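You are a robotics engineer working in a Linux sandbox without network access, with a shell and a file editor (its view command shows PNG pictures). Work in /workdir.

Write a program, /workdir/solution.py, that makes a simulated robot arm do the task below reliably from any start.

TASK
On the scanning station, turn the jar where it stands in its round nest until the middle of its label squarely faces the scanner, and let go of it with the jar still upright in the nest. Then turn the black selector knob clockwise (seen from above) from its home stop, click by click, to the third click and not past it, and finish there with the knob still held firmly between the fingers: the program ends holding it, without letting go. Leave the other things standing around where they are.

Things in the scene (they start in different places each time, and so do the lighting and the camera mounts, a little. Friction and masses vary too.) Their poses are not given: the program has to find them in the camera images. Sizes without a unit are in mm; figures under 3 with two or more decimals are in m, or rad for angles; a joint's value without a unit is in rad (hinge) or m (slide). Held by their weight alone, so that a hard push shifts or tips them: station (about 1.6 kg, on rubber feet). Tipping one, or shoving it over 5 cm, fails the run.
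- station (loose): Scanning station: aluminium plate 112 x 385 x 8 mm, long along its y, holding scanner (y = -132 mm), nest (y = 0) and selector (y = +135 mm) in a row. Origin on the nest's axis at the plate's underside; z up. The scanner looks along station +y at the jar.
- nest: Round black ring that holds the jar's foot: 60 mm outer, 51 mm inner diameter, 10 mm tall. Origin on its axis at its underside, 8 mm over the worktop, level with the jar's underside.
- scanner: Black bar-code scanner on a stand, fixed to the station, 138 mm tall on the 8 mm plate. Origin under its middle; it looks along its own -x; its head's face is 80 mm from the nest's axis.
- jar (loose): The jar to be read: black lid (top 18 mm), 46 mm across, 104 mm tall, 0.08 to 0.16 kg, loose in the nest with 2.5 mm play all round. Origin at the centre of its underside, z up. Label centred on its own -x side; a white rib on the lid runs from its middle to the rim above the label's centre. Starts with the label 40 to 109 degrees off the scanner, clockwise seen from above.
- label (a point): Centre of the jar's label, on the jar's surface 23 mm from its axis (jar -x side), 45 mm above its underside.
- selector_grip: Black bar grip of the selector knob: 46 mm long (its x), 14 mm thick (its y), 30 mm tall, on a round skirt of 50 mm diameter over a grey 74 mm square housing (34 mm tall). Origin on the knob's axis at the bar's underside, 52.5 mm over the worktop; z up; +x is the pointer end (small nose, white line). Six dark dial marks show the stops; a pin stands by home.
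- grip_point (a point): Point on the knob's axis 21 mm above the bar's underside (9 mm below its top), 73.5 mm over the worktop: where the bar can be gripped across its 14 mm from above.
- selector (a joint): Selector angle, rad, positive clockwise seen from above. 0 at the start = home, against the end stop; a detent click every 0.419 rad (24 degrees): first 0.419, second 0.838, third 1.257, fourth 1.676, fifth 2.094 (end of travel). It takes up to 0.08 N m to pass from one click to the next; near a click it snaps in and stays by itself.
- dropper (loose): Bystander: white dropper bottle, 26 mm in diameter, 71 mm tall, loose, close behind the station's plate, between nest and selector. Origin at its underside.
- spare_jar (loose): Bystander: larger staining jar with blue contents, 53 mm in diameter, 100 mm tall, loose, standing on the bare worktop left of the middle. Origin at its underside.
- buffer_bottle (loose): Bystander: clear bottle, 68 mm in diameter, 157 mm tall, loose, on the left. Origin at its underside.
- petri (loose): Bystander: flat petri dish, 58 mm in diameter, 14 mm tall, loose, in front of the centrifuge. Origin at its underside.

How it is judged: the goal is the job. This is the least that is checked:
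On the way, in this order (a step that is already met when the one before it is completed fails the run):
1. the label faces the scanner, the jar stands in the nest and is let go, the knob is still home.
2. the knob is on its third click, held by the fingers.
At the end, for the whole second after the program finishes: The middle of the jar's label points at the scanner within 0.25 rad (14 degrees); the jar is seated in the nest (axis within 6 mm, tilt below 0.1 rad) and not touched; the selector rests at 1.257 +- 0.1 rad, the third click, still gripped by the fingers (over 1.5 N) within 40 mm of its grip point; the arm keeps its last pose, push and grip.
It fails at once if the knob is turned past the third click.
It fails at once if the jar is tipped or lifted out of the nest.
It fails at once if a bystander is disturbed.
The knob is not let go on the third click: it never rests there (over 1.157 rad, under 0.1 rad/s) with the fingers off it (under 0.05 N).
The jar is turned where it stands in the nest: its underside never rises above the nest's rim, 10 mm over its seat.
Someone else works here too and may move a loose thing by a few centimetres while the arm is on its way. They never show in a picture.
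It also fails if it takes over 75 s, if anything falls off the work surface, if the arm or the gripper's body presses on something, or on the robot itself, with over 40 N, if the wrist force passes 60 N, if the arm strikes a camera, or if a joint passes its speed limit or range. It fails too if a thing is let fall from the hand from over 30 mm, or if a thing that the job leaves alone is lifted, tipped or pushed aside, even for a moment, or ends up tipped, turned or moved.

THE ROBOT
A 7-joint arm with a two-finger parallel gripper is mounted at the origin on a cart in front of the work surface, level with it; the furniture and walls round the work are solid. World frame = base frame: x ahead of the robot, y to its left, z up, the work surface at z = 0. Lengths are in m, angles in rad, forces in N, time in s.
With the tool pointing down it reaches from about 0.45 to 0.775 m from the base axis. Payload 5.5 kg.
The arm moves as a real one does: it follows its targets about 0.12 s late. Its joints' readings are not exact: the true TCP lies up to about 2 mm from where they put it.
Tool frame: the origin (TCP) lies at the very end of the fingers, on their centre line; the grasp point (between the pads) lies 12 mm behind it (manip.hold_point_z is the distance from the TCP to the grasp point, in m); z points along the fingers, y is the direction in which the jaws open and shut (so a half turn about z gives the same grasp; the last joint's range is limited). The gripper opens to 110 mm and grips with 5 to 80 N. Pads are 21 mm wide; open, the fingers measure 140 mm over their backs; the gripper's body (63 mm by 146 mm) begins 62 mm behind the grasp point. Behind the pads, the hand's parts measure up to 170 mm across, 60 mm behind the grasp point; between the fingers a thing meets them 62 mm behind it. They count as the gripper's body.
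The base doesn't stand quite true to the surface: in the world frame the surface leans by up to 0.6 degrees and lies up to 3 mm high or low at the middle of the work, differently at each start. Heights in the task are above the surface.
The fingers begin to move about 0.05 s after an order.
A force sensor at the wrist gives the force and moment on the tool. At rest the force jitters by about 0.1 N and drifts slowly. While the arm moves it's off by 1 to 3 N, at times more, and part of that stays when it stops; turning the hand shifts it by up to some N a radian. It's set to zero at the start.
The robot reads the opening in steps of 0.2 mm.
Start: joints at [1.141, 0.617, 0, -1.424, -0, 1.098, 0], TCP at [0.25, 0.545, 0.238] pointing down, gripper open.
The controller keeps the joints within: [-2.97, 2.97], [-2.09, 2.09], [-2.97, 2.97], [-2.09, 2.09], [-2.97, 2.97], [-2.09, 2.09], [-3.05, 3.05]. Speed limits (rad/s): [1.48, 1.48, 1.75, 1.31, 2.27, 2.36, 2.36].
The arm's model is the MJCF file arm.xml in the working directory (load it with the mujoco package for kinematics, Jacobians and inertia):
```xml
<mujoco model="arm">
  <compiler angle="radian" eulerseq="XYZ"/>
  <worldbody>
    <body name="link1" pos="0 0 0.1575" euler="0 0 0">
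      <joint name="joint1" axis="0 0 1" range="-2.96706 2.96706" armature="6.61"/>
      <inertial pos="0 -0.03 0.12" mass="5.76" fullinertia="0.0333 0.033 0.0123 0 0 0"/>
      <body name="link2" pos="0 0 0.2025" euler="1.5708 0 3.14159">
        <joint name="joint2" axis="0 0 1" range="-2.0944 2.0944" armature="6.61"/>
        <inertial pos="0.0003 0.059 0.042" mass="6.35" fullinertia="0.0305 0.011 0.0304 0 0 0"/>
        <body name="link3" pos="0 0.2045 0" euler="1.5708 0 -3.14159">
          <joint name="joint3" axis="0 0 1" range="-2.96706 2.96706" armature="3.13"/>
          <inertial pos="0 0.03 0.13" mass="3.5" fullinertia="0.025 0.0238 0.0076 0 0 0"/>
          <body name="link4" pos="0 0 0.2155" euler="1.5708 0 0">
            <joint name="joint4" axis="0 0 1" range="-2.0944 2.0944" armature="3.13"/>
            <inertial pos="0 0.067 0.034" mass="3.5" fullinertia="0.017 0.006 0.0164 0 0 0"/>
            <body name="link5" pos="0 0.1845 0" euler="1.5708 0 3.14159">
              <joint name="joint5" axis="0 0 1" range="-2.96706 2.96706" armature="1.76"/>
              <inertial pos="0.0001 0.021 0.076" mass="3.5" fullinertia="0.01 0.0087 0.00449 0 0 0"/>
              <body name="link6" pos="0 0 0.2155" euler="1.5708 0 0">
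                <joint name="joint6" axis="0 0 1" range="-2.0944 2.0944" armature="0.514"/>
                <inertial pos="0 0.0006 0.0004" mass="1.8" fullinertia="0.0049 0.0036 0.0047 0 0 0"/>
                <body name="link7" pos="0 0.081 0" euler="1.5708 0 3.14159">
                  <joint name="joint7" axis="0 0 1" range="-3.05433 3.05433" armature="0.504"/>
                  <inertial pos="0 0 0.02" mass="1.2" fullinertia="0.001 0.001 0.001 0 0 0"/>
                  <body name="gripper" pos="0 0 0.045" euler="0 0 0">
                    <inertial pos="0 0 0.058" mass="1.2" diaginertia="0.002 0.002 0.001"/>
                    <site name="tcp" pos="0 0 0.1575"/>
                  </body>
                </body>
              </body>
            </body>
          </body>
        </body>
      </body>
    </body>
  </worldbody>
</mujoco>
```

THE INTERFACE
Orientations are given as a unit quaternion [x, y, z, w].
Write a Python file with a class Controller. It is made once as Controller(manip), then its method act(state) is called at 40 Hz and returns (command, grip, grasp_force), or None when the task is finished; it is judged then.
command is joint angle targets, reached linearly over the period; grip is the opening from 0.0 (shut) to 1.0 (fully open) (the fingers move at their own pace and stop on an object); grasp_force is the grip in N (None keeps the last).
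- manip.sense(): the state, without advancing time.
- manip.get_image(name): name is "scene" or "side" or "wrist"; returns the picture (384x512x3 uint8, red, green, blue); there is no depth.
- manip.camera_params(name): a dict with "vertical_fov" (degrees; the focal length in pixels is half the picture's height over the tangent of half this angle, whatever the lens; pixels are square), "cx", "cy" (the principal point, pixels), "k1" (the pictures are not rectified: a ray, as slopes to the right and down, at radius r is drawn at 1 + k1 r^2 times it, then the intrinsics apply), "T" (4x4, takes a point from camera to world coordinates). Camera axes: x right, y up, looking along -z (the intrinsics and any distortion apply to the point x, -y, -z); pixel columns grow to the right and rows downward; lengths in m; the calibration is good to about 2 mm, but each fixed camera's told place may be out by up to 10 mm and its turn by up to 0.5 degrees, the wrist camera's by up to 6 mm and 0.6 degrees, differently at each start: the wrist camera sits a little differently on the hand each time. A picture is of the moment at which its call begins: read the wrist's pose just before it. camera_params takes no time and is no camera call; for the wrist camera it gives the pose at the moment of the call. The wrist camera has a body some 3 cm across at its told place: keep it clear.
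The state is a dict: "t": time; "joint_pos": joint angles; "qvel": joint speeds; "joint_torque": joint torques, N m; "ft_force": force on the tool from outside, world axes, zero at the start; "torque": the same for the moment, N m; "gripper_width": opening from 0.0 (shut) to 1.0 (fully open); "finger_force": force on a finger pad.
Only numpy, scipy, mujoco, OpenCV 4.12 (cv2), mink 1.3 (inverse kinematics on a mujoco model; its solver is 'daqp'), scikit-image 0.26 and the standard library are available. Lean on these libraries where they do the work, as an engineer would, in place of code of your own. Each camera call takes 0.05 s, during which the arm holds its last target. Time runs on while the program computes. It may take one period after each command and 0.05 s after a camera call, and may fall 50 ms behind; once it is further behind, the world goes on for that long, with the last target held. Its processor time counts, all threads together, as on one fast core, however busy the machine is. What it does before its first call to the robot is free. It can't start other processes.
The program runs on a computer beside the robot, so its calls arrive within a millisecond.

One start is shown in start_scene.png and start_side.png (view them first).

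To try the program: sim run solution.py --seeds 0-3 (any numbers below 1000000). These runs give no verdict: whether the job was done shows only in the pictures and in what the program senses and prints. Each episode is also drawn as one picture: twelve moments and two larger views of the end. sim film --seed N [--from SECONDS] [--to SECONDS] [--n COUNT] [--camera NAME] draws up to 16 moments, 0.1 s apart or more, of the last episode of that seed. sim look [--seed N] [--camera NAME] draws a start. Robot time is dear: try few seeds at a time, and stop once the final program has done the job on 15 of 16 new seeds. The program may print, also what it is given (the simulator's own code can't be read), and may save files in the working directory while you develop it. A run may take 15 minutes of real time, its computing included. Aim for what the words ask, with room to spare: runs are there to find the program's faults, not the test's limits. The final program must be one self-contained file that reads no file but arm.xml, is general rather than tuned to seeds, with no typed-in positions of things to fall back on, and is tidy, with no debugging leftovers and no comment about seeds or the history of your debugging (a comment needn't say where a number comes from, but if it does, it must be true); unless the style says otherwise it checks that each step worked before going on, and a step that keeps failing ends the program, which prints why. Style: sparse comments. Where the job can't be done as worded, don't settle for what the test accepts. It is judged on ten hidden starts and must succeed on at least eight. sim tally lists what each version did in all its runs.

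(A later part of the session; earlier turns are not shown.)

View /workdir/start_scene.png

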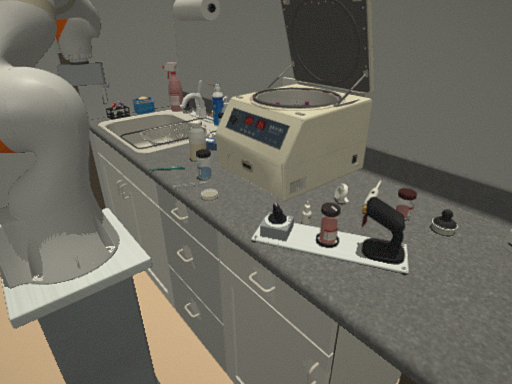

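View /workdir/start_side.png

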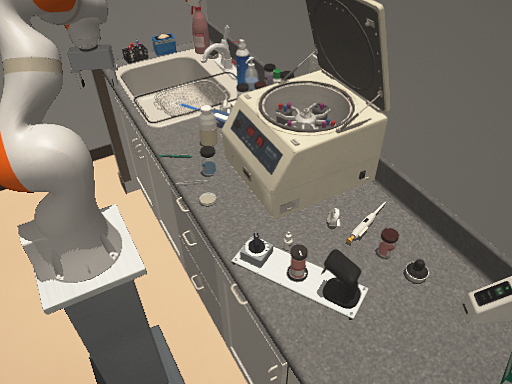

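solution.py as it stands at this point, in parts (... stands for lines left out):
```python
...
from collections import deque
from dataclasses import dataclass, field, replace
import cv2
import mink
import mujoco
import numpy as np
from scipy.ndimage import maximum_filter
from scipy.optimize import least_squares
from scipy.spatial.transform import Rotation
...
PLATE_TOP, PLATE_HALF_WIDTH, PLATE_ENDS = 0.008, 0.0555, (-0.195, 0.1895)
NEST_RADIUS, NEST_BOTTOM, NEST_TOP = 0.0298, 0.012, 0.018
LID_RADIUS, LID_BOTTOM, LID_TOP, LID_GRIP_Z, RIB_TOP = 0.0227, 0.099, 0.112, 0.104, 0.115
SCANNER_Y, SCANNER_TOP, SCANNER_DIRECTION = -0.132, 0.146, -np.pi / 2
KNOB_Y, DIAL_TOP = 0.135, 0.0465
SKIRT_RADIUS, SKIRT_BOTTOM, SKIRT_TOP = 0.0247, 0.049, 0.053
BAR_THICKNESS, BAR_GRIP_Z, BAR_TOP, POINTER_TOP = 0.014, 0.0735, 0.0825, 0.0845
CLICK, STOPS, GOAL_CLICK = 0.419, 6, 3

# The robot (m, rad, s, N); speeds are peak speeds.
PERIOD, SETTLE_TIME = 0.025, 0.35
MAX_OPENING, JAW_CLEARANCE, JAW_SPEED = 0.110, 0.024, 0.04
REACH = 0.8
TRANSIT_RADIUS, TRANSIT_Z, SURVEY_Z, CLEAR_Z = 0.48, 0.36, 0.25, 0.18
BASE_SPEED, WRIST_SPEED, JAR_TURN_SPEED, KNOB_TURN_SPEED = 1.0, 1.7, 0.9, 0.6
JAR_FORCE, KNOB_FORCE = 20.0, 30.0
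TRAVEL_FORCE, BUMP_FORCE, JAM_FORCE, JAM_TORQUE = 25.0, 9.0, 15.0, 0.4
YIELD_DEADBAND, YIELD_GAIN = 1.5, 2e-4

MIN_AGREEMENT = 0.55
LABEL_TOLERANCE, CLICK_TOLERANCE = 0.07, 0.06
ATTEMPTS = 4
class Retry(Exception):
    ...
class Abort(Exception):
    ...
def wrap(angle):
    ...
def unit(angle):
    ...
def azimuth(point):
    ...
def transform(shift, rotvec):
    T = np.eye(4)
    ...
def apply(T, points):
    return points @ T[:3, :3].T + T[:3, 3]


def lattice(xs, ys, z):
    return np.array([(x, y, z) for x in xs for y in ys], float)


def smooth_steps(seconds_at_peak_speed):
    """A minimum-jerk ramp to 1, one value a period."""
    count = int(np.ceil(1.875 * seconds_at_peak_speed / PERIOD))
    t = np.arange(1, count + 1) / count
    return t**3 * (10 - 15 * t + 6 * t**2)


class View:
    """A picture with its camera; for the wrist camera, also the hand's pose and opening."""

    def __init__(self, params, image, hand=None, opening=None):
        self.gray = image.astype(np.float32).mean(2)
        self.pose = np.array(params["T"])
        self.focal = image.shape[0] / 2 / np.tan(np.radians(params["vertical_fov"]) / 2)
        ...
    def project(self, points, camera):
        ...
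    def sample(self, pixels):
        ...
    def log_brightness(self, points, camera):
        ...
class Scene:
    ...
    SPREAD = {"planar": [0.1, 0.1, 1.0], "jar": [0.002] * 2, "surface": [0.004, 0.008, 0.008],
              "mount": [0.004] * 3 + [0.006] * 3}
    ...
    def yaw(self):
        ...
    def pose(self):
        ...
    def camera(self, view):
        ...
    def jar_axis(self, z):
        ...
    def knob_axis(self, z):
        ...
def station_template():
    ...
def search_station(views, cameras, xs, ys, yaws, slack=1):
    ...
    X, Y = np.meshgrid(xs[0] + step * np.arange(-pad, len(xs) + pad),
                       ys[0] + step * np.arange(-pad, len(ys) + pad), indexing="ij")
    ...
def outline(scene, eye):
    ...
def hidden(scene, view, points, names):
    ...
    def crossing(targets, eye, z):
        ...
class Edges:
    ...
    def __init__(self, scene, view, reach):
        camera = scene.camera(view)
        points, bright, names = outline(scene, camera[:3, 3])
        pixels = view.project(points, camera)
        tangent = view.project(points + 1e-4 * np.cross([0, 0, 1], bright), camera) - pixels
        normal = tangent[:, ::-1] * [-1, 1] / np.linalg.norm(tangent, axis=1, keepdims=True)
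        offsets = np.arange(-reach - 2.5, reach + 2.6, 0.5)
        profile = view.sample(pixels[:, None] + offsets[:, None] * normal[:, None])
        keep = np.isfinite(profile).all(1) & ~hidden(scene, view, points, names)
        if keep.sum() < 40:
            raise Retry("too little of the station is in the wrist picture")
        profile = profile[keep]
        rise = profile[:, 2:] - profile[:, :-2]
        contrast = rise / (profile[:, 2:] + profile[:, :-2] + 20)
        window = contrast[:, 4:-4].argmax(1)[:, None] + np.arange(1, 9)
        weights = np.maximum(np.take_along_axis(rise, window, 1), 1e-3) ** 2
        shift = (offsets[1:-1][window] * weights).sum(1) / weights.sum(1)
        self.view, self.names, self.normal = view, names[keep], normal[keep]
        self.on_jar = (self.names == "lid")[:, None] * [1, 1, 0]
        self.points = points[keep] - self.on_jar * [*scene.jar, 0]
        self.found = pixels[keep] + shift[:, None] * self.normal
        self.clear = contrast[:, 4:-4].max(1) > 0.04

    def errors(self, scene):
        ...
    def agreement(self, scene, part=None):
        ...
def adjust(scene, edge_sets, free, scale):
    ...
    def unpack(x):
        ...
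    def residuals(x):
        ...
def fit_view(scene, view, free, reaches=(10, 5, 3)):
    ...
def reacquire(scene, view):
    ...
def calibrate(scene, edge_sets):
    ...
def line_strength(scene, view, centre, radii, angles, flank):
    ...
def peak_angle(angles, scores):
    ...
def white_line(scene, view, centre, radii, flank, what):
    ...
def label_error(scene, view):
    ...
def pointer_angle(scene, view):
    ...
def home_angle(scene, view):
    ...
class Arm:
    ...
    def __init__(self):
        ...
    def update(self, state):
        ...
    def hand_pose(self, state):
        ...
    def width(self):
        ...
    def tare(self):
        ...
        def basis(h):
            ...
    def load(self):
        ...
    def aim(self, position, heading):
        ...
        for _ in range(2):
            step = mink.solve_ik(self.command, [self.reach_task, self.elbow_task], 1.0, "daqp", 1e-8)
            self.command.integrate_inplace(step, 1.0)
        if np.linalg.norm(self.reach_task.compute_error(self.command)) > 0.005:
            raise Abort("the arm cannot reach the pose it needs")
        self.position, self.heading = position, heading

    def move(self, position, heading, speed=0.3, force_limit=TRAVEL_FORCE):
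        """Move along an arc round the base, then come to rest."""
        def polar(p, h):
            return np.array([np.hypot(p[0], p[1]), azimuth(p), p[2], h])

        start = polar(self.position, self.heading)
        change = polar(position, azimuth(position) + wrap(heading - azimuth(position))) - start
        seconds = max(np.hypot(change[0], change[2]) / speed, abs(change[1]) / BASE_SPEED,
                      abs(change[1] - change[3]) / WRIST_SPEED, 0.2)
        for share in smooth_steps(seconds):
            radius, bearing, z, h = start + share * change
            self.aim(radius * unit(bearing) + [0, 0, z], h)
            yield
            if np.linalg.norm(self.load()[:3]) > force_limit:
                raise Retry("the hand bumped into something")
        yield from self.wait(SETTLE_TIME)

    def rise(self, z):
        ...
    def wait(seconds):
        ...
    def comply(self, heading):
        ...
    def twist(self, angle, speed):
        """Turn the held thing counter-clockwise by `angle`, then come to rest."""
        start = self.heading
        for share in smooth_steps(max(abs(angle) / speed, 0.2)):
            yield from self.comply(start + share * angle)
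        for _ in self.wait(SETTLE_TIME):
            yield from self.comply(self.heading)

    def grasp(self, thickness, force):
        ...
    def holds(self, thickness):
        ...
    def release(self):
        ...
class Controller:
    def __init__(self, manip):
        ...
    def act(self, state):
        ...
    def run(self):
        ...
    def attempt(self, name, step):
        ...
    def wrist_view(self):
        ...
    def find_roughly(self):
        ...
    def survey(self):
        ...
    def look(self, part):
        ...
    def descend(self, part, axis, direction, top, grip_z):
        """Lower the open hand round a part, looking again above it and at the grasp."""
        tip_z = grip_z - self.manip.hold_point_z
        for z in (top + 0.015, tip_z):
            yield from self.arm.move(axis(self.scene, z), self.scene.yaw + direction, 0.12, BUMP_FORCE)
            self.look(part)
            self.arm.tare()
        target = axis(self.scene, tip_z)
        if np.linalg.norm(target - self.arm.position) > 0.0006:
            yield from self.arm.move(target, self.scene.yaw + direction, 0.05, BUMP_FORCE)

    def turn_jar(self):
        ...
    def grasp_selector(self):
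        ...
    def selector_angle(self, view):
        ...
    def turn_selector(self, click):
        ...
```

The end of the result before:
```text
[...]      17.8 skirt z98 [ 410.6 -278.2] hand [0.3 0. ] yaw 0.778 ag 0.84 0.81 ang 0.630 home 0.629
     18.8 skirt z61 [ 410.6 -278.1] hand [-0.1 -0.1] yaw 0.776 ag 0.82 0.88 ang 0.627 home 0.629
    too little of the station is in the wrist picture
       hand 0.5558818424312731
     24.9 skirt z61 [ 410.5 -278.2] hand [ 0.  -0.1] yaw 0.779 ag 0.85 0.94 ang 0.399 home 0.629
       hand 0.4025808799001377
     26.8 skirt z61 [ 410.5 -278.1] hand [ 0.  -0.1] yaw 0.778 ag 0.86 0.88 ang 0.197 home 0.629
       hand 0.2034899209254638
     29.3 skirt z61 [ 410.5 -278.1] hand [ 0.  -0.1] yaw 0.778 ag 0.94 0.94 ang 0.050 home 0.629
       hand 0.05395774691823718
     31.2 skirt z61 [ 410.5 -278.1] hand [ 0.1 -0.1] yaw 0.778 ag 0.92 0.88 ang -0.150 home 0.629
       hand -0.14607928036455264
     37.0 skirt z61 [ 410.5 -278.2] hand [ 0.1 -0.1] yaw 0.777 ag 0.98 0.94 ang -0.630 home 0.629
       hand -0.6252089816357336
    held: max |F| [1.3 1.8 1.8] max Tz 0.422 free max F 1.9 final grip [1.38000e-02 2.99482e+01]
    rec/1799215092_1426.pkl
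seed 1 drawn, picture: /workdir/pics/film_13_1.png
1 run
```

```bash
cd /workdir; python - <<'E'
import pickle,numpy as np
np.set_printoptions(precision=3,suppress=True,linewidth=190,threshold=99999)
L,S=pickle.load(open('rec/1799215092_1426.pkl','rb'))
X=L[L[:,0]>20.0];q0=X[0,26]
print('t dq7 w7 Tz(raw) tau7 ff width Fx Fy Fz Tx Ty')
print(np.c_[X[:,0],X[:,26]-q0,X[:,33],X[:,19],X[:,40],X[:,12],X[:,11]*1e3,X[:,1:6]][::6])
E
```

```text
t dq7 w7 Tz(raw) tau7 ff width Fx Fy Fz Tx Ty
[[20.017  0.     0.     0.002 -0.013 29.974 13.769 -0.052 -0.751 -1.251 -0.108  0.135]
 [20.167  0.    -0.001 -0.002  0.    29.974 13.769 -0.142 -0.823 -1.216 -0.11   0.136]
 [20.317  0.     0.001 -0.002 -0.019 29.974 13.769 -0.107 -0.752 -1.304 -0.107  0.135]
 [20.467  0.002  0.036  0.071  0.155 29.976 13.769  0.069 -0.802 -1.241 -0.109  0.136]
 [20.617  0.009  0.048  0.13   0.12  29.98  13.769 -0.09  -0.944 -1.18  -0.12   0.141]
 [20.767  0.017  0.052  0.14   0.127 29.981 13.769 -0.073 -0.977 -1.17  -0.127  0.144]
 [20.917  0.024  0.05   0.142  0.153 29.982 13.769 -0.181 -1.096 -1.156 -0.131  0.143]
 [21.067  0.032  0.051  0.153  0.174 29.983 13.769 -0.09  -0.955 -1.211 -0.129  0.146]
 [21.217  0.039  0.05   0.159  0.158 29.984 13.769 -0.082 -0.912 -1.274 -0.134  0.145]
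 [21.367  0.047  0.049  0.162  0.168 29.985 13.769  0.051 -0.957 -1.271 -0.135  0.144]
 [21.517  0.054  0.049  0.168  0.159 29.986 13.769 -0.149 -0.934 -1.231 -0.138  0.144]
 [21.667  0.062  0.05   0.174  0.16  29.987 13.769 -0.107 -0.903 -1.13  -0.139  0.145]
 [21.817  0.069  0.052  0.183  0.185 29.987 13.769 -0.066 -0.848 -1.052 -0.145  0.143]
 [21.967  0.074  0.015  0.115  0.052 29.98  13.769 -0.164 -0.978 -1.154 -0.139  0.147]
 [22.117  0.075  0.001  0.074  0.067 29.976 13.769 -0.06  -0.821 -1.217 -0.131  0.14 ]
 [22.267  0.075  0.     0.074  0.072 29.976 13.769 -0.006 -0.834 -1.188 -0.129  0.141]
 [22.417  0.075  0.002  0.076  0.072 29.976 13.769 -0.023 -0.86  -1.178 -0.129  0.136]
 [22.617  0.075  0.001  0.07   0.068 29.976 13.769 -0.065 -0.806 -1.144 -0.127  0.134]
 [22.767  0.075  0.002  0.072  0.079 29.976 13.769 -0.057 -0.918 -1.238 -0.129  0.137]
 [22.917  0.08   0.073  0.215  0.348 29.992 13.769  0.092 -0.818 -1.181 -0.136  0.138]
 [23.067  0.093  0.097  0.298  0.308 30.01  13.769  0.057 -0.746 -1.226 -0.163  0.148]
 [23.217  0.108  0.1    0.309  0.338 30.013 13.769  0.044 -0.94  -1.391 -0.173  0.149]
 [23.367  0.123  0.1    0.314  0.297 30.013 13.769 -0.141 -1.052 -1.18  -0.173  0.152]
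 [23.517  0.138  0.1    0.305  0.324 30.012 13.769  0.011 -1.138 -1.344 -0.178  0.151]
 [23.667  0.153  0.098  0.298  0.308 30.01  13.769 -0.226 -1.015 -1.237 -0.18   0.149]
 [23.817  0.168  0.099  0.287  0.298 30.008 13.769 -0.003 -1.159 -1.346 -0.179  0.148]
 [23.967  0.183  0.101  0.271  0.278 30.004 13.769  0.095 -0.993 -1.293 -0.179  0.144]
 [24.117  0.198  0.1    0.251  0.266 30.001 13.769  0.084 -0.75  -1.45  -0.179  0.143]
 [24.267  0.213  0.098  0.241  0.26  29.998 13.769 -0.083 -0.962 -1.236 -0.179  0.143]
 [24.417  0.224  0.024  0.08  -0.07  29.977 13.769  0.08  -1.212 -1.356 -0.17   0.14 ]
 [24.567  0.225  0.003  0.    -0.007 29.973 13.769  0.058 -0.88  -1.449 -0.147  0.122]
 [24.717  0.225  0.001 -0.006 -0.008 29.973 13.769  0.038 -0.881 -1.502 -0.145  0.121]
 [24.867  0.225 -0.001 -0.013 -0.008 29.973 13.769  0.063 -0.878 -1.328 -0.145  0.12 ]
 [25.067  0.225 -0.    -0.009 -0.002 29.973 13.769  0.013 -0.889 -1.374 -0.145  0.119]
 [25.217  0.225 -0.002 -0.011 -0.005 29.973 13.769  0.085 -0.949 -1.412 -0.146  0.118]
 [25.367  0.235  0.153  0.262  0.574 30.002 13.769  0.188 -0.939 -1.375 -0.16   0.123]
 [25.517  0.262  0.195  0.399  0.444 30.042 13.769 -0.174 -1.152 -1.518 -0.211  0.146]
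 [25.667  0.292  0.199  0.403  0.417 30.041 13.769  0.127 -1.207 -1.597 -0.227  0.149]
 [25.817  0.322  0.2    0.394  0.416 30.037 13.769  0.025 -1.177 -1.685 -0.23   0.155]
 [25.967  0.352  0.197  0.393  0.416 30.038 13.769  0.201 -1.008 -1.332 -0.233  0.155]
 [26.117  0.382  0.198  0.408  0.422 30.044 13.769  0.253 -1.335 -1.275 -0.242  0.157]
 [26.267  0.412  0.181  0.424 -0.068 30.052 13.769  0.183 -1.436 -1.61  -0.251  0.16 ]
 [26.417  0.424  0.021  0.087 -0.051 29.977 13.769  0.069 -1.188 -1.504 -0.217  0.145]
 [26.567  0.425  0.003  0.015  0.011 29.973 13.769  0.091 -1.057 -1.5   -0.191  0.129]
 [26.717  0.425  0.     0.008  0.022 29.973 13.769  0.044 -1.081 -1.349 -0.185  0.131]
 [26.917  0.425  0.     0.011  0.006 11.983 13.921  0.119 -1.134 -1.371 -0.182  0.11 ]
 [27.067  0.425  0.001  0.013 -0.009 11.983 13.921  0.203 -1.046 -1.354 -0.185  0.08 ]
 [27.217  0.425  0.009  0.018  0.265 11.983 13.921  0.273 -1.013 -1.323 -0.184  0.081]
 [27.367  0.434  0.086  0.182  0.256 12.003 13.921  0.145 -1.189 -1.416 -0.241  0.117]
 [27.517  0.448  0.098  0.234  0.239 12.023 13.921 -0.078 -1.34  -1.586 -0.29   0.138]
 [27.667  0.463  0.1    0.264  0.283 12.033 13.921  0.175 -1.405 -1.544 -0.289  0.134]
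 [27.817  0.478  0.096  0.268  0.287 12.039 13.921 -0.096 -1.331 -1.321 -0.279  0.132]
 [27.967  0.493  0.102  0.281  0.297 12.049 13.921 -0.046 -1.237 -1.488 -0.277  0.124]
 [28.117  0.508  0.101  0.296  0.316 12.054 13.921  0.216 -1.233 -1.368 -0.278  0.121]
 [28.267  0.523  0.101  0.311  0.325 12.058 13.921  0.154 -1.231 -1.418 -0.284  0.121]
 [28.417  0.538  0.098  0.309  0.308 12.059 13.921  0.326 -1.625 -1.498 -0.287  0.12 ]
 [28.567  0.553  0.098  0.308  0.303 12.059 13.921  0.31  -1.677 -1.393 -0.291  0.122]
 [28.717  0.568  0.09   0.298  0.061 12.054 13.921  0.028 -1.595 -1.484 -0.283  0.122]
 [28.867  0.574  0.01   0.126  0.091 11.999 13.921  0.119 -1.262 -1.4   -0.25   0.118]
 [29.017  0.575  0.003  0.062  0.07  11.992 13.921  0.226 -1.167 -1.432 -0.19   0.09 ]
 [29.167  0.575  0.001  0.063  0.061 11.991 13.921  0.227 -1.056 -1.442 -0.181  0.084]
 [29.367  0.575  0.001  0.056  0.05  11.991 13.921  0.194 -1.028 -1.513 -0.181  0.085]
 [29.517  0.575 -0.001  0.054  0.07  11.991 13.921  0.262 -1.046 -1.479 -0.181  0.085]
 [29.667  0.575  0.018  0.074  0.571 11.992 13.921  0.315 -1.071 -1.48  -0.182  0.085]
 [29.817  0.593  0.177  0.325  0.493 12.081 13.921  0.174 -1.085 -1.679 -0.243  0.103]
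 [29.967  0.622  0.198  0.386  0.408 12.204 14.072  0.625 -1.059 -1.211 -0.209  0.049]
 [30.117  0.652  0.197  0.399  0.413 12.298 14.072  0.734 -0.669 -1.359 -0.153 -0.007]
 [30.267  0.682  0.199  0.406  0.423 12.36  14.223  0.717 -0.535 -1.489 -0.116 -0.054]
 [30.417  0.712  0.198  0.392  0.419 12.364 14.223  1.143 -0.49  -1.578 -0.103 -0.078]
 [30.567  0.742  0.201  0.395  0.416 12.367 14.223  1.224 -0.787 -1.712 -0.122 -0.082]
 [30.717  0.769  0.1    0.36  -0.215 12.265 14.223  0.854 -0.692 -1.32  -0.129 -0.079]
 [30.867  0.774  0.01   0.126  0.057 11.951 13.921  0.721 -0.685 -1.52  -0.099 -0.103]
 [31.017  0.775 -0.001 -0.008  0.005 11.939 13.921  1.065 -0.415 -1.376 -0.03  -0.136]
 [31.167  0.775  0.    -0.035 -0.047 11.967 13.921  1.059 -0.255 -1.244  0.025 -0.14 ]
 [31.367  0.775 -0.001 -0.073 -0.069 29.953 13.769  0.956 -0.308 -1.424  0.016 -0.086]
 [31.517  0.775 -0.002 -0.069 -0.069 29.953 13.769  0.858 -0.397 -1.478  0.014 -0.06 ]
 [31.667  0.777  0.051  0.012  0.339 29.95  13.769  0.932 -0.348 -1.591  0.013 -0.06 ]
 [31.817  0.789  0.093  0.151  0.209 29.958 13.769  0.77  -0.623 -1.365 -0.001 -0.064]
 [31.967  0.803  0.1    0.179  0.176 29.962 13.769  0.851 -0.436 -1.375 -0.019 -0.061]
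 [32.117  0.818  0.101  0.199  0.214 29.964 13.769  0.814 -0.534 -1.571 -0.027 -0.064]
 [32.267  0.833  0.099  0.218  0.234 29.967 13.769  0.736 -0.702 -1.398 -0.037 -0.064]
 [32.417  0.848  0.101  0.229  0.237 29.969 13.769  0.827 -0.587 -1.478 -0.046 -0.066]
 [32.567  0.863  0.101  0.244  0.252 29.973 13.769  0.807 -0.563 -1.437 -0.056 -0.066]
 [32.717  0.878  0.099  0.268  0.27  29.976 13.769  0.783 -0.769 -1.582 -0.067 -0.066]
 [32.867  0.893  0.099  0.276  0.284 29.98  13.769  0.78  -0.664 -1.266 -0.076 -0.069]
 [33.017  0.908  0.098  0.295  0.304 29.983 13.769  0.757 -0.659 -1.09  -0.086 -0.071]
 [33.167  0.923  0.1    0.298  0.298 29.986 13.769  0.588 -0.851 -1.478 -0.092 -0.071]
 [33.317  0.938  0.099  0.307  0.335 29.988 13.769  0.966 -0.957 -1.295 -0.101 -0.073]
 [33.467  0.953  0.1    0.314  0.313 29.989 13.769  0.848 -0.861 -1.577 -0.105 -0.078]
 [33.617  0.968  0.099  0.308  0.336 29.989 13.769  0.645 -0.727 -1.494 -0.116 -0.075]
 [33.767  0.983  0.098  0.306  0.321 29.987 13.769  0.955 -0.786 -1.439 -0.121 -0.075]
 [33.917  0.998  0.101  0.304  0.312 29.985 13.769  0.969 -0.959 -1.52  -0.125 -0.079]
 [34.067  1.013  0.102  0.289  0.304 29.982 13.769  0.921 -1.3   -1.632 -0.134 -0.075]
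 [34.217  1.028  0.1    0.28   0.274 29.978 13.769  0.793 -1.189 -1.645 -0.14  -0.077]
 [34.367  1.043  0.099  0.261  0.283 29.974 13.769  0.717 -1.263 -1.368 -0.144 -0.07 ]
 [34.517  1.058  0.097  0.246  0.264 29.97  13.769  0.821 -1.125 -1.446 -0.148 -0.07 ]
 [34.667  1.073  0.099  0.225  0.217 29.967 13.769  0.857 -1.125 -1.249 -0.15  -0.072]
 [34.817  1.088  0.099  0.211  0.216 29.964 13.769  0.837 -1.287 -1.495 -0.157 -0.076]
 [34.967  1.103  0.1    0.202  0.191 29.961 13.769  0.956 -1.458 -1.527 -0.163 -0.076]
 [35.117  1.118  0.099  0.188  0.182 29.959 13.769  1.009 -1.472 -1.39  -0.165 -0.077]
 [35.267  1.133  0.099  0.181  0.176 29.958 13.769  0.851 -1.36  -1.5   -0.17  -0.076]
 [35.417  1.148  0.098  0.174  0.189 29.957 13.769  1.042 -1.083 -1.592 -0.178 -0.075]
 [35.567  1.163  0.097  0.169  0.142 29.957 13.769  0.942 -1.342 -1.277 -0.185 -0.075]
 [35.717  1.178  0.101  0.171  0.182 29.957 13.769  0.955 -1.316 -1.259 -0.189 -0.076]
 [35.867  1.193  0.1    0.178  0.187 29.957 13.769  0.914 -1.325 -1.406 -0.2   -0.075]
 [36.017  1.208  0.098  0.19   0.163 29.958 13.769  0.708 -1.38  -1.213 -0.209 -0.072]
 [36.167  1.223  0.1    0.198  0.2   29.96  13.769  0.734 -1.339 -1.596 -0.216 -0.074]
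 [36.317  1.238  0.098  0.214  0.172 29.962 13.769  0.797 -1.378 -1.541 -0.226 -0.07 ]
 [36.467  1.252  0.049  0.166 -0.126 29.955 13.769  0.844 -1.798 -1.435 -0.236 -0.068]
 [36.617  1.255  0.006  0.028 -0.015 29.948 13.769  0.808 -1.399 -1.485 -0.213 -0.067]
 [36.767  1.255 -0.     0.009 -0.001 29.948 13.769  0.926 -1.435 -1.478 -0.197 -0.07 ]
 [36.917  1.255 -0.002  0.01  -0.011 29.948 13.769  0.863 -1.373 -1.457 -0.195 -0.07 ]]
```

```bash
cd /workdir; python - <<'E'
s=open('solution.py').read()
a=s.index("def smooth_steps"); b=s.index("class View:")
s=s[:a]+'''def smooth_steps(seconds, ramp):
    """Progress to 1, one value a period: `seconds` at full speed, eased in and out over `ramp`."""
    speeds = np.convolve(np.ones(int(seconds / PERIOD) + 1), np.hanning(int(ramp / PERIOD) + 2)[1:-1])
    return np.cumsum(speeds) / speeds.sum()


'''+s[b:]
s=s.replace("abs(change[1] - change[3]) / WRIST_SPEED, 0.2)","abs(change[1] - change[3]) / WRIST_SPEED)")
s=s.replace("in smooth_steps(seconds):","in smooth_steps(seconds, np.clip(2 * seconds, 0.4, 1.0)):")
s=s.replace("smooth_steps(max(abs(angle) / speed, 0.2))","smooth_steps(abs(angle) / speed, 0.4)")
s=s.replace("BASE_SPEED, WRIST_SPEED, JAR_TURN_SPEED, KNOB_TURN_SPEED = 1.0, 1.7, 0.9, 0.6","BASE_SPEED, WRIST_SPEED, JAR_TURN_SPEED = 0.8, 1.5, 0.6\nKNOB_TURN_SPEED = 0.12  # the selector drags with about 2.3 N m per rad/s")
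s=s.replace("JAR_FORCE, KNOB_FORCE = 20.0, 30.0","JAR_FORCE, KNOB_FORCE = 20.0, 40.0").replace("15.0, 0.4\n","15.0, 0.8\n")
s=s.replace("keep.sum() < 40","keep.sum() < 24").replace("speed=0.3,","speed=0.25,").replace("direction, 0.12, BUMP","direction, 0.08, BUMP")
open('solution.py','w').write(s)
E
cat solution.py devtail.py > dev.py; sim run dev.py --seeds 2-5
```

```text
seed 2: ran (48.13 s, 0.42 s of it while the program computed)
  peaks (forces smoothed over 0.04 s; joint_speed as a share of its limit): {'wrist_N': 2.33, 'joint_speed': 0.63}
  printed:
      0.0 rough [ 0.494 -0.429  0.458]
     14.3 survey [ 487.5 -426.3  428.8] [-0.3  1.5] [-3.3 12.  -2.6] [-1.6  3.5  4.4 -0.8  3.2  1.5]
     14.3 lid z177 [ 486.4 -426.3] hand [-0.2 -0.9] yaw 0.429 ag 0.99 0.98 ang 1.874 home None
     16.3 lid z139 [ 486.4 -426.2] hand [-0.2 -0.6] yaw 0.427 ag 0.96 0.96 ang 1.874 home None
     17.3 lid z124 [ 486.4 -426.3] hand [-0.  -0.2] yaw 0.426 ag 0.98 1.00 ang 1.880 home None
     19.0 lid z88 [ 486.3 -426.4] hand [0.1 0.2] yaw 0.426 ag 1.00 1.00 ang 1.862 home None
     26.1 lid z139 [ 486.3 -426.9] hand [0.1 0.8] yaw 0.428 ag 0.98 0.98 ang -0.022 home None
    The label faces the scanner within 0.022 rad
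     27.9 skirt z158 [ 430.4 -304.5] hand [ 0.6 -1. ] yaw 0.428 ag 0.96 0.90 ang 0.638 home None
     29.5 skirt z125 [ 430.2 -304.6] hand [-0.  -0.6] yaw 0.428 ag 0.91 0.82 ang 0.630 home 0.628
     31.0 skirt z95 [ 430.3 -304.5] hand [-0.1 -0.4] yaw 0.428 ag 0.88 0.82 ang 0.627 home 0.629
     32.8 skirt z59 [ 430.3 -304.4] hand [0. 0.] yaw 0.427 ag 0.95 0.88 ang 0.625 home 0.629
     38.2 skirt z59 [ 430.4 -304.4] hand [-0.  0.] yaw 0.428 ag 0.94 0.94 ang 0.206 home 0.629
     42.5 skirt z59 [ 430.4 -304.5] hand [-0.  0.] yaw 0.427 ag 0.96 0.94 ang -0.213 home 0.629
     46.8 skirt z59 [ 430.3 -304.6] hand [-0.   0.1] yaw 0.427 ag 0.95 0.94 ang -0.631 home 0.629
    Done: holding the selector on click 3, at 1.260 rad
    held: max |F| [1.6 1.8 1.8] max Tz 0.352 free max F 2.1 final grip [1.38000e-02 4.00017e+01]
    rec/1799215197_1481.pkl
seed 3: ran (48.08 s, 0.47 s of it while the program computed)
  peaks (forces smoothed over 0.04 s; joint_speed as a share of its limit): {'wrist_N': 1.97, 'joint_speed': 0.63}
  printed:
      0.0 rough [ 0.48  -0.429  0.618]
     14.4 survey [ 475.  -431.3  628.6] [-1.6  0.6] [-2.   5.  -8.3] [-2.  -1.4  1.7  2.5 -5.2 -1.5]
     14.4 lid z178 [ 472.5 -432.2] hand [-0.7 -0.4] yaw 0.629 ag 0.98 0.98 ang 1.723 home None
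     16.4 lid z140 [ 472.5 -432.1] hand [-0.3 -0.2] yaw 0.631 ag 0.98 0.97 ang 1.725 home None
     17.4 lid z125 [ 472.5 -432.2] hand [-0.2 -0.1] yaw 0.631 ag 0.99 1.00 ang 1.728 home None
     19.1 lid z89 [ 472.5 -432.3] hand [0.1 0.1] yaw 0.630 ag 0.99 1.00 ang 1.734 home None
     25.9 lid z140 [ 471.8 -431.8] hand [ 0.8 -0.3] yaw 0.626 ag 0.98 1.00 ang 0.012 home None
    The label faces the scanner within 0.012 rad
     27.9 skirt z158 [ 394.7 -322.3] hand [-0.1 -0.4] yaw 0.628 ag 0.89 0.88 ang 0.634 home None
     29.5 skirt z125 [ 394.7 -322.5] hand [-0.4 -0.1] yaw 0.628 ag 0.86 0.86 ang 0.630 home 0.622
     30.9 skirt z95 [ 394.8 -322.5] hand [-0.3 -0.2] yaw 0.628 ag 0.81 0.79 ang 0.631 home 0.626
     32.7 skirt z59 [ 394.8 -322.4] hand [0. 0.] yaw 0.628 ag 0.84 0.88 ang 0.634 home 0.626
     38.2 skirt z59 [ 394.9 -322.3] hand [-0.1 -0. ] yaw 0.630 ag 0.82 0.94 ang 0.204 home 0.626
     42.4 skirt z59 [ 394.8 -322.2] hand [ 0.1 -0.3] yaw 0.627 ag 0.88 0.88 ang -0.231 home 0.626
     46.7 skirt z59 [ 394.8 -322.3] hand [ 0.1 -0.2] yaw 0.627 ag 0.97 0.94 ang -0.651 home 0.626
    Done: holding the selector on click 3, at 1.277 rad
    held: max |F| [1.4 1.1 2.1] max Tz 0.356 free max F 1.8 final grip [1.3800e-02 3.9997e+01]
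    rec/1799215198_1485.pkl
seed 4: ran (48.01 s, 0.66 s of it while the program computed)
  peaks (forces smoothed over 0.04 s; joint_speed as a share of its limit): {'wrist_N': 1.75, 'joint_speed': 0.63}
  printed:
      0.0 rough [ 0.536 -0.408  0.458]
     14.5 survey [ 535.  -409.5  432.8] [-0.2  0.6] [-2.1  1.9  3.8] [-1.6 -2.6  1.5  3.5 -3.  -1. ]
     14.5 lid z178 [ 534.9 -409.2] hand [ 0.2 -0.2] yaw 0.433 ag 0.96 0.94 ang 1.711 home None
     16.5 lid z140 [ 535.  -409.2] hand [ 0.1 -0.1] yaw 0.432 ag 0.97 0.97 ang 1.713 home None
     17.5 lid z125 [ 535.2 -409.1] hand [-0.  -0.1] yaw 0.433 ag 0.99 1.00 ang 1.714 home None
     19.2 lid z89 [ 535.2 -409.2] hand [-0.   0.1] yaw 0.433 ag 0.99 1.00 ang 1.730 home None
     26.0 lid z140 [ 535.5 -409.2] hand [-0.4  0.1] yaw 0.433 ag 0.98 0.97 ang -0.006 home None
    The label faces the scanner within 0.006 rad
     27.8 skirt z158 [ 478.9 -286.7] hand [ 0.  -0.5] yaw 0.433 ag 0.95 0.88 ang 0.625 home None
     29.4 skirt z125 [ 478.9 -286.9] hand [0.2 0.1] yaw 0.432 ag 0.89 0.81 ang 0.621 home 0.624
     30.9 skirt z96 [ 478.8 -287. ] hand [0.2 0.1] yaw 0.432 ag 0.93 0.88 ang 0.622 home 0.629
     32.6 skirt z59 [ 478.8 -287. ] hand [0. 0.] yaw 0.432 ag 0.95 0.81 ang 0.618 home 0.629
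     38.1 skirt z59 [ 478.8 -286.9] hand [ 0.1 -0.1] yaw 0.433 ag 0.84 0.88 ang 0.204 home 0.629
     42.4 skirt z59 [ 478.8 -286.8] hand [ 0.1 -0.2] yaw 0.432 ag 0.88 0.94 ang -0.212 home 0.629
     46.7 skirt z59 [ 478.8 -286.7] hand [ 0.1 -0.2] yaw 0.432 ag 0.96 0.94 ang -0.632 home 0.629
    Done: holding the selector on click 3, at 1.261 rad
    held: max |F| [1.3 1.2 1. ] max Tz 0.351 free max F 2.7 final grip [1.38000e-02 3.99745e+01]
    rec/1799215202_1484.pkl
seed 5: ran (48.23 s, 0.62 s of it while the program computed)
  peaks (forces smoothed over 0.04 s; joint_speed as a share of its limit): {'wrist_N': 1.73, 'joint_speed': 0.63}
  printed:
      0.0 rough [ 0.522 -0.38   0.538]
     14.3 survey [ 525.3 -385.6  505.4] [-1.6  0.6] [-4.4 10.1  2.5] [-2.5 -5.5  3.1  0.4  0.3  0.2]
     14.3 lid z176 [ 523.8 -386.9] hand [ 0.2 -0.8] yaw 0.504 ag 0.98 0.98 ang 1.860 home None
     16.4 lid z138 [ 523.9 -386.7] hand [-0.  -0.6] yaw 0.505 ag 0.98 0.97 ang 1.869 home None
     17.4 lid z123 [ 523.9 -386.7] hand [ 0.1 -0.3] yaw 0.505 ag 0.99 0.96 ang 1.871 home None
     19.1 lid z87 [ 523.9 -386.8] hand [-0.   0.1] yaw 0.505 ag 0.99 1.00 ang 1.881 home None
     26.2 lid z138 [ 524.  -387.5] hand [-0.1  0.8] yaw 0.504 ag 0.98 0.97 ang 0.007 home None
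    The label faces the scanner within 0.007 rad
     28.0 skirt z157 [ 459.3 -268.6] hand [ 1.2 -0.6] yaw 0.505 ag 0.95 0.88 ang 0.640 home None
     29.6 skirt z124 [ 459.2 -268.8] hand [ 0.2 -0.3] yaw 0.505 ag 0.90 0.84 ang 0.627 home 0.624
     31.1 skirt z94 [ 459.2 -268.9] hand [ 0.1 -0.2] yaw 0.505 ag 0.96 0.93 ang 0.628 home 0.627
     32.9 skirt z58 [ 459.2 -268.9] hand [-0.1  0.1] yaw 0.505 ag 0.95 0.81 ang 0.624 home 0.627
     38.3 skirt z58 [ 459.2 -268.8] hand [-0.1  0. ] yaw 0.506 ag 0.98 0.94 ang 0.197 home 0.627
     42.6 skirt z58 [ 459.2 -268.7] hand [-0.1 -0. ] yaw 0.505 ag 0.98 0.94 ang -0.230 home 0.627
     46.9 skirt z58 [ 459.1 -268.7] hand [-0.  0.] yaw 0.504 ag 0.98 0.94 ang -0.650 home 0.627
    Done: holding the selector on click 3, at 1.277 rad
    held: max |F| [1.  1.  1.7] max Tz 0.352 free max F 2.1 final grip [1.38000e-02 3.99846e+01]
    rec/1799215195_1487.pkl
seed 2 drawn, picture: /workdir/pics/film_17_2.png
seed 3 drawn, picture: /workdir/pics/film_17_3.png
seed 4 drawn, picture: /workdir/pics/film_17_4.png
seed 5 drawn, picture: /workdir/pics/film_17_5.png
4 run
```

View /workdir/pics/film_17_4.png

```bash
cd /workdir; python - <<'E'
import pickle,numpy as np,cv2,glob
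R=[]
for f in ['rec/1799215197_1481.pkl','rec/1799215198_1485.pkl','rec/1799215202_1484.pkl','rec/1799215195_1487.pkl']:
    L,S=pickle.load(open(f,'rb'));R.append(np.hstack([S[k][2][...,::-1] for k in (2,9,13,-1)]))
cv2.imwrite('m.png',np.vstack(R))
E
sim film --seed 4 --from 18 --to 47 --n 8 --camera side
```

View /workdir/m.png

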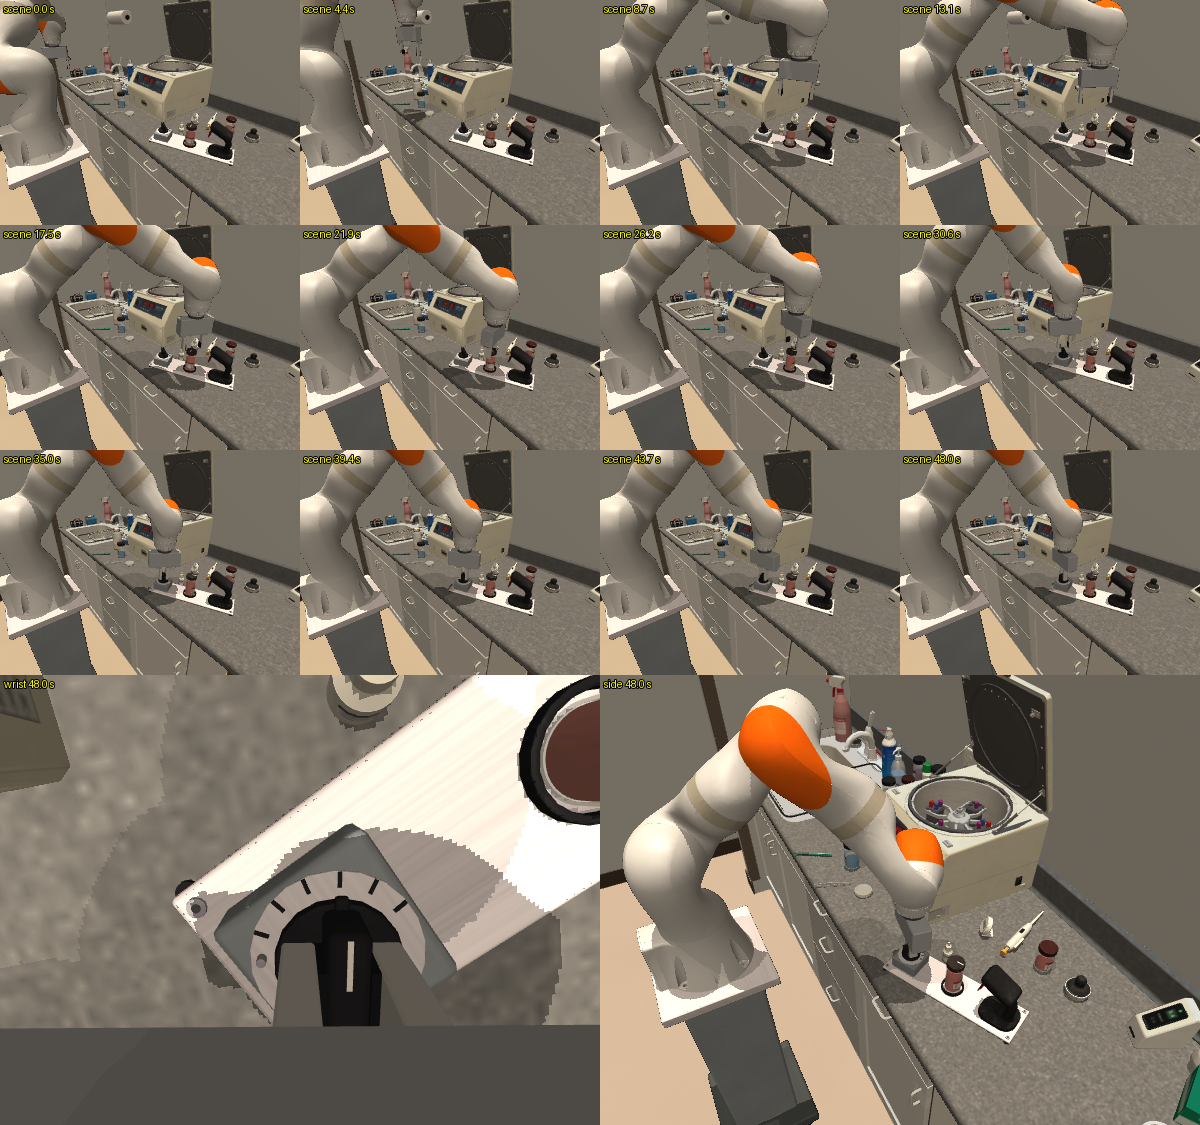

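```text
picture: /workdir/pics/part_1_4.png
```

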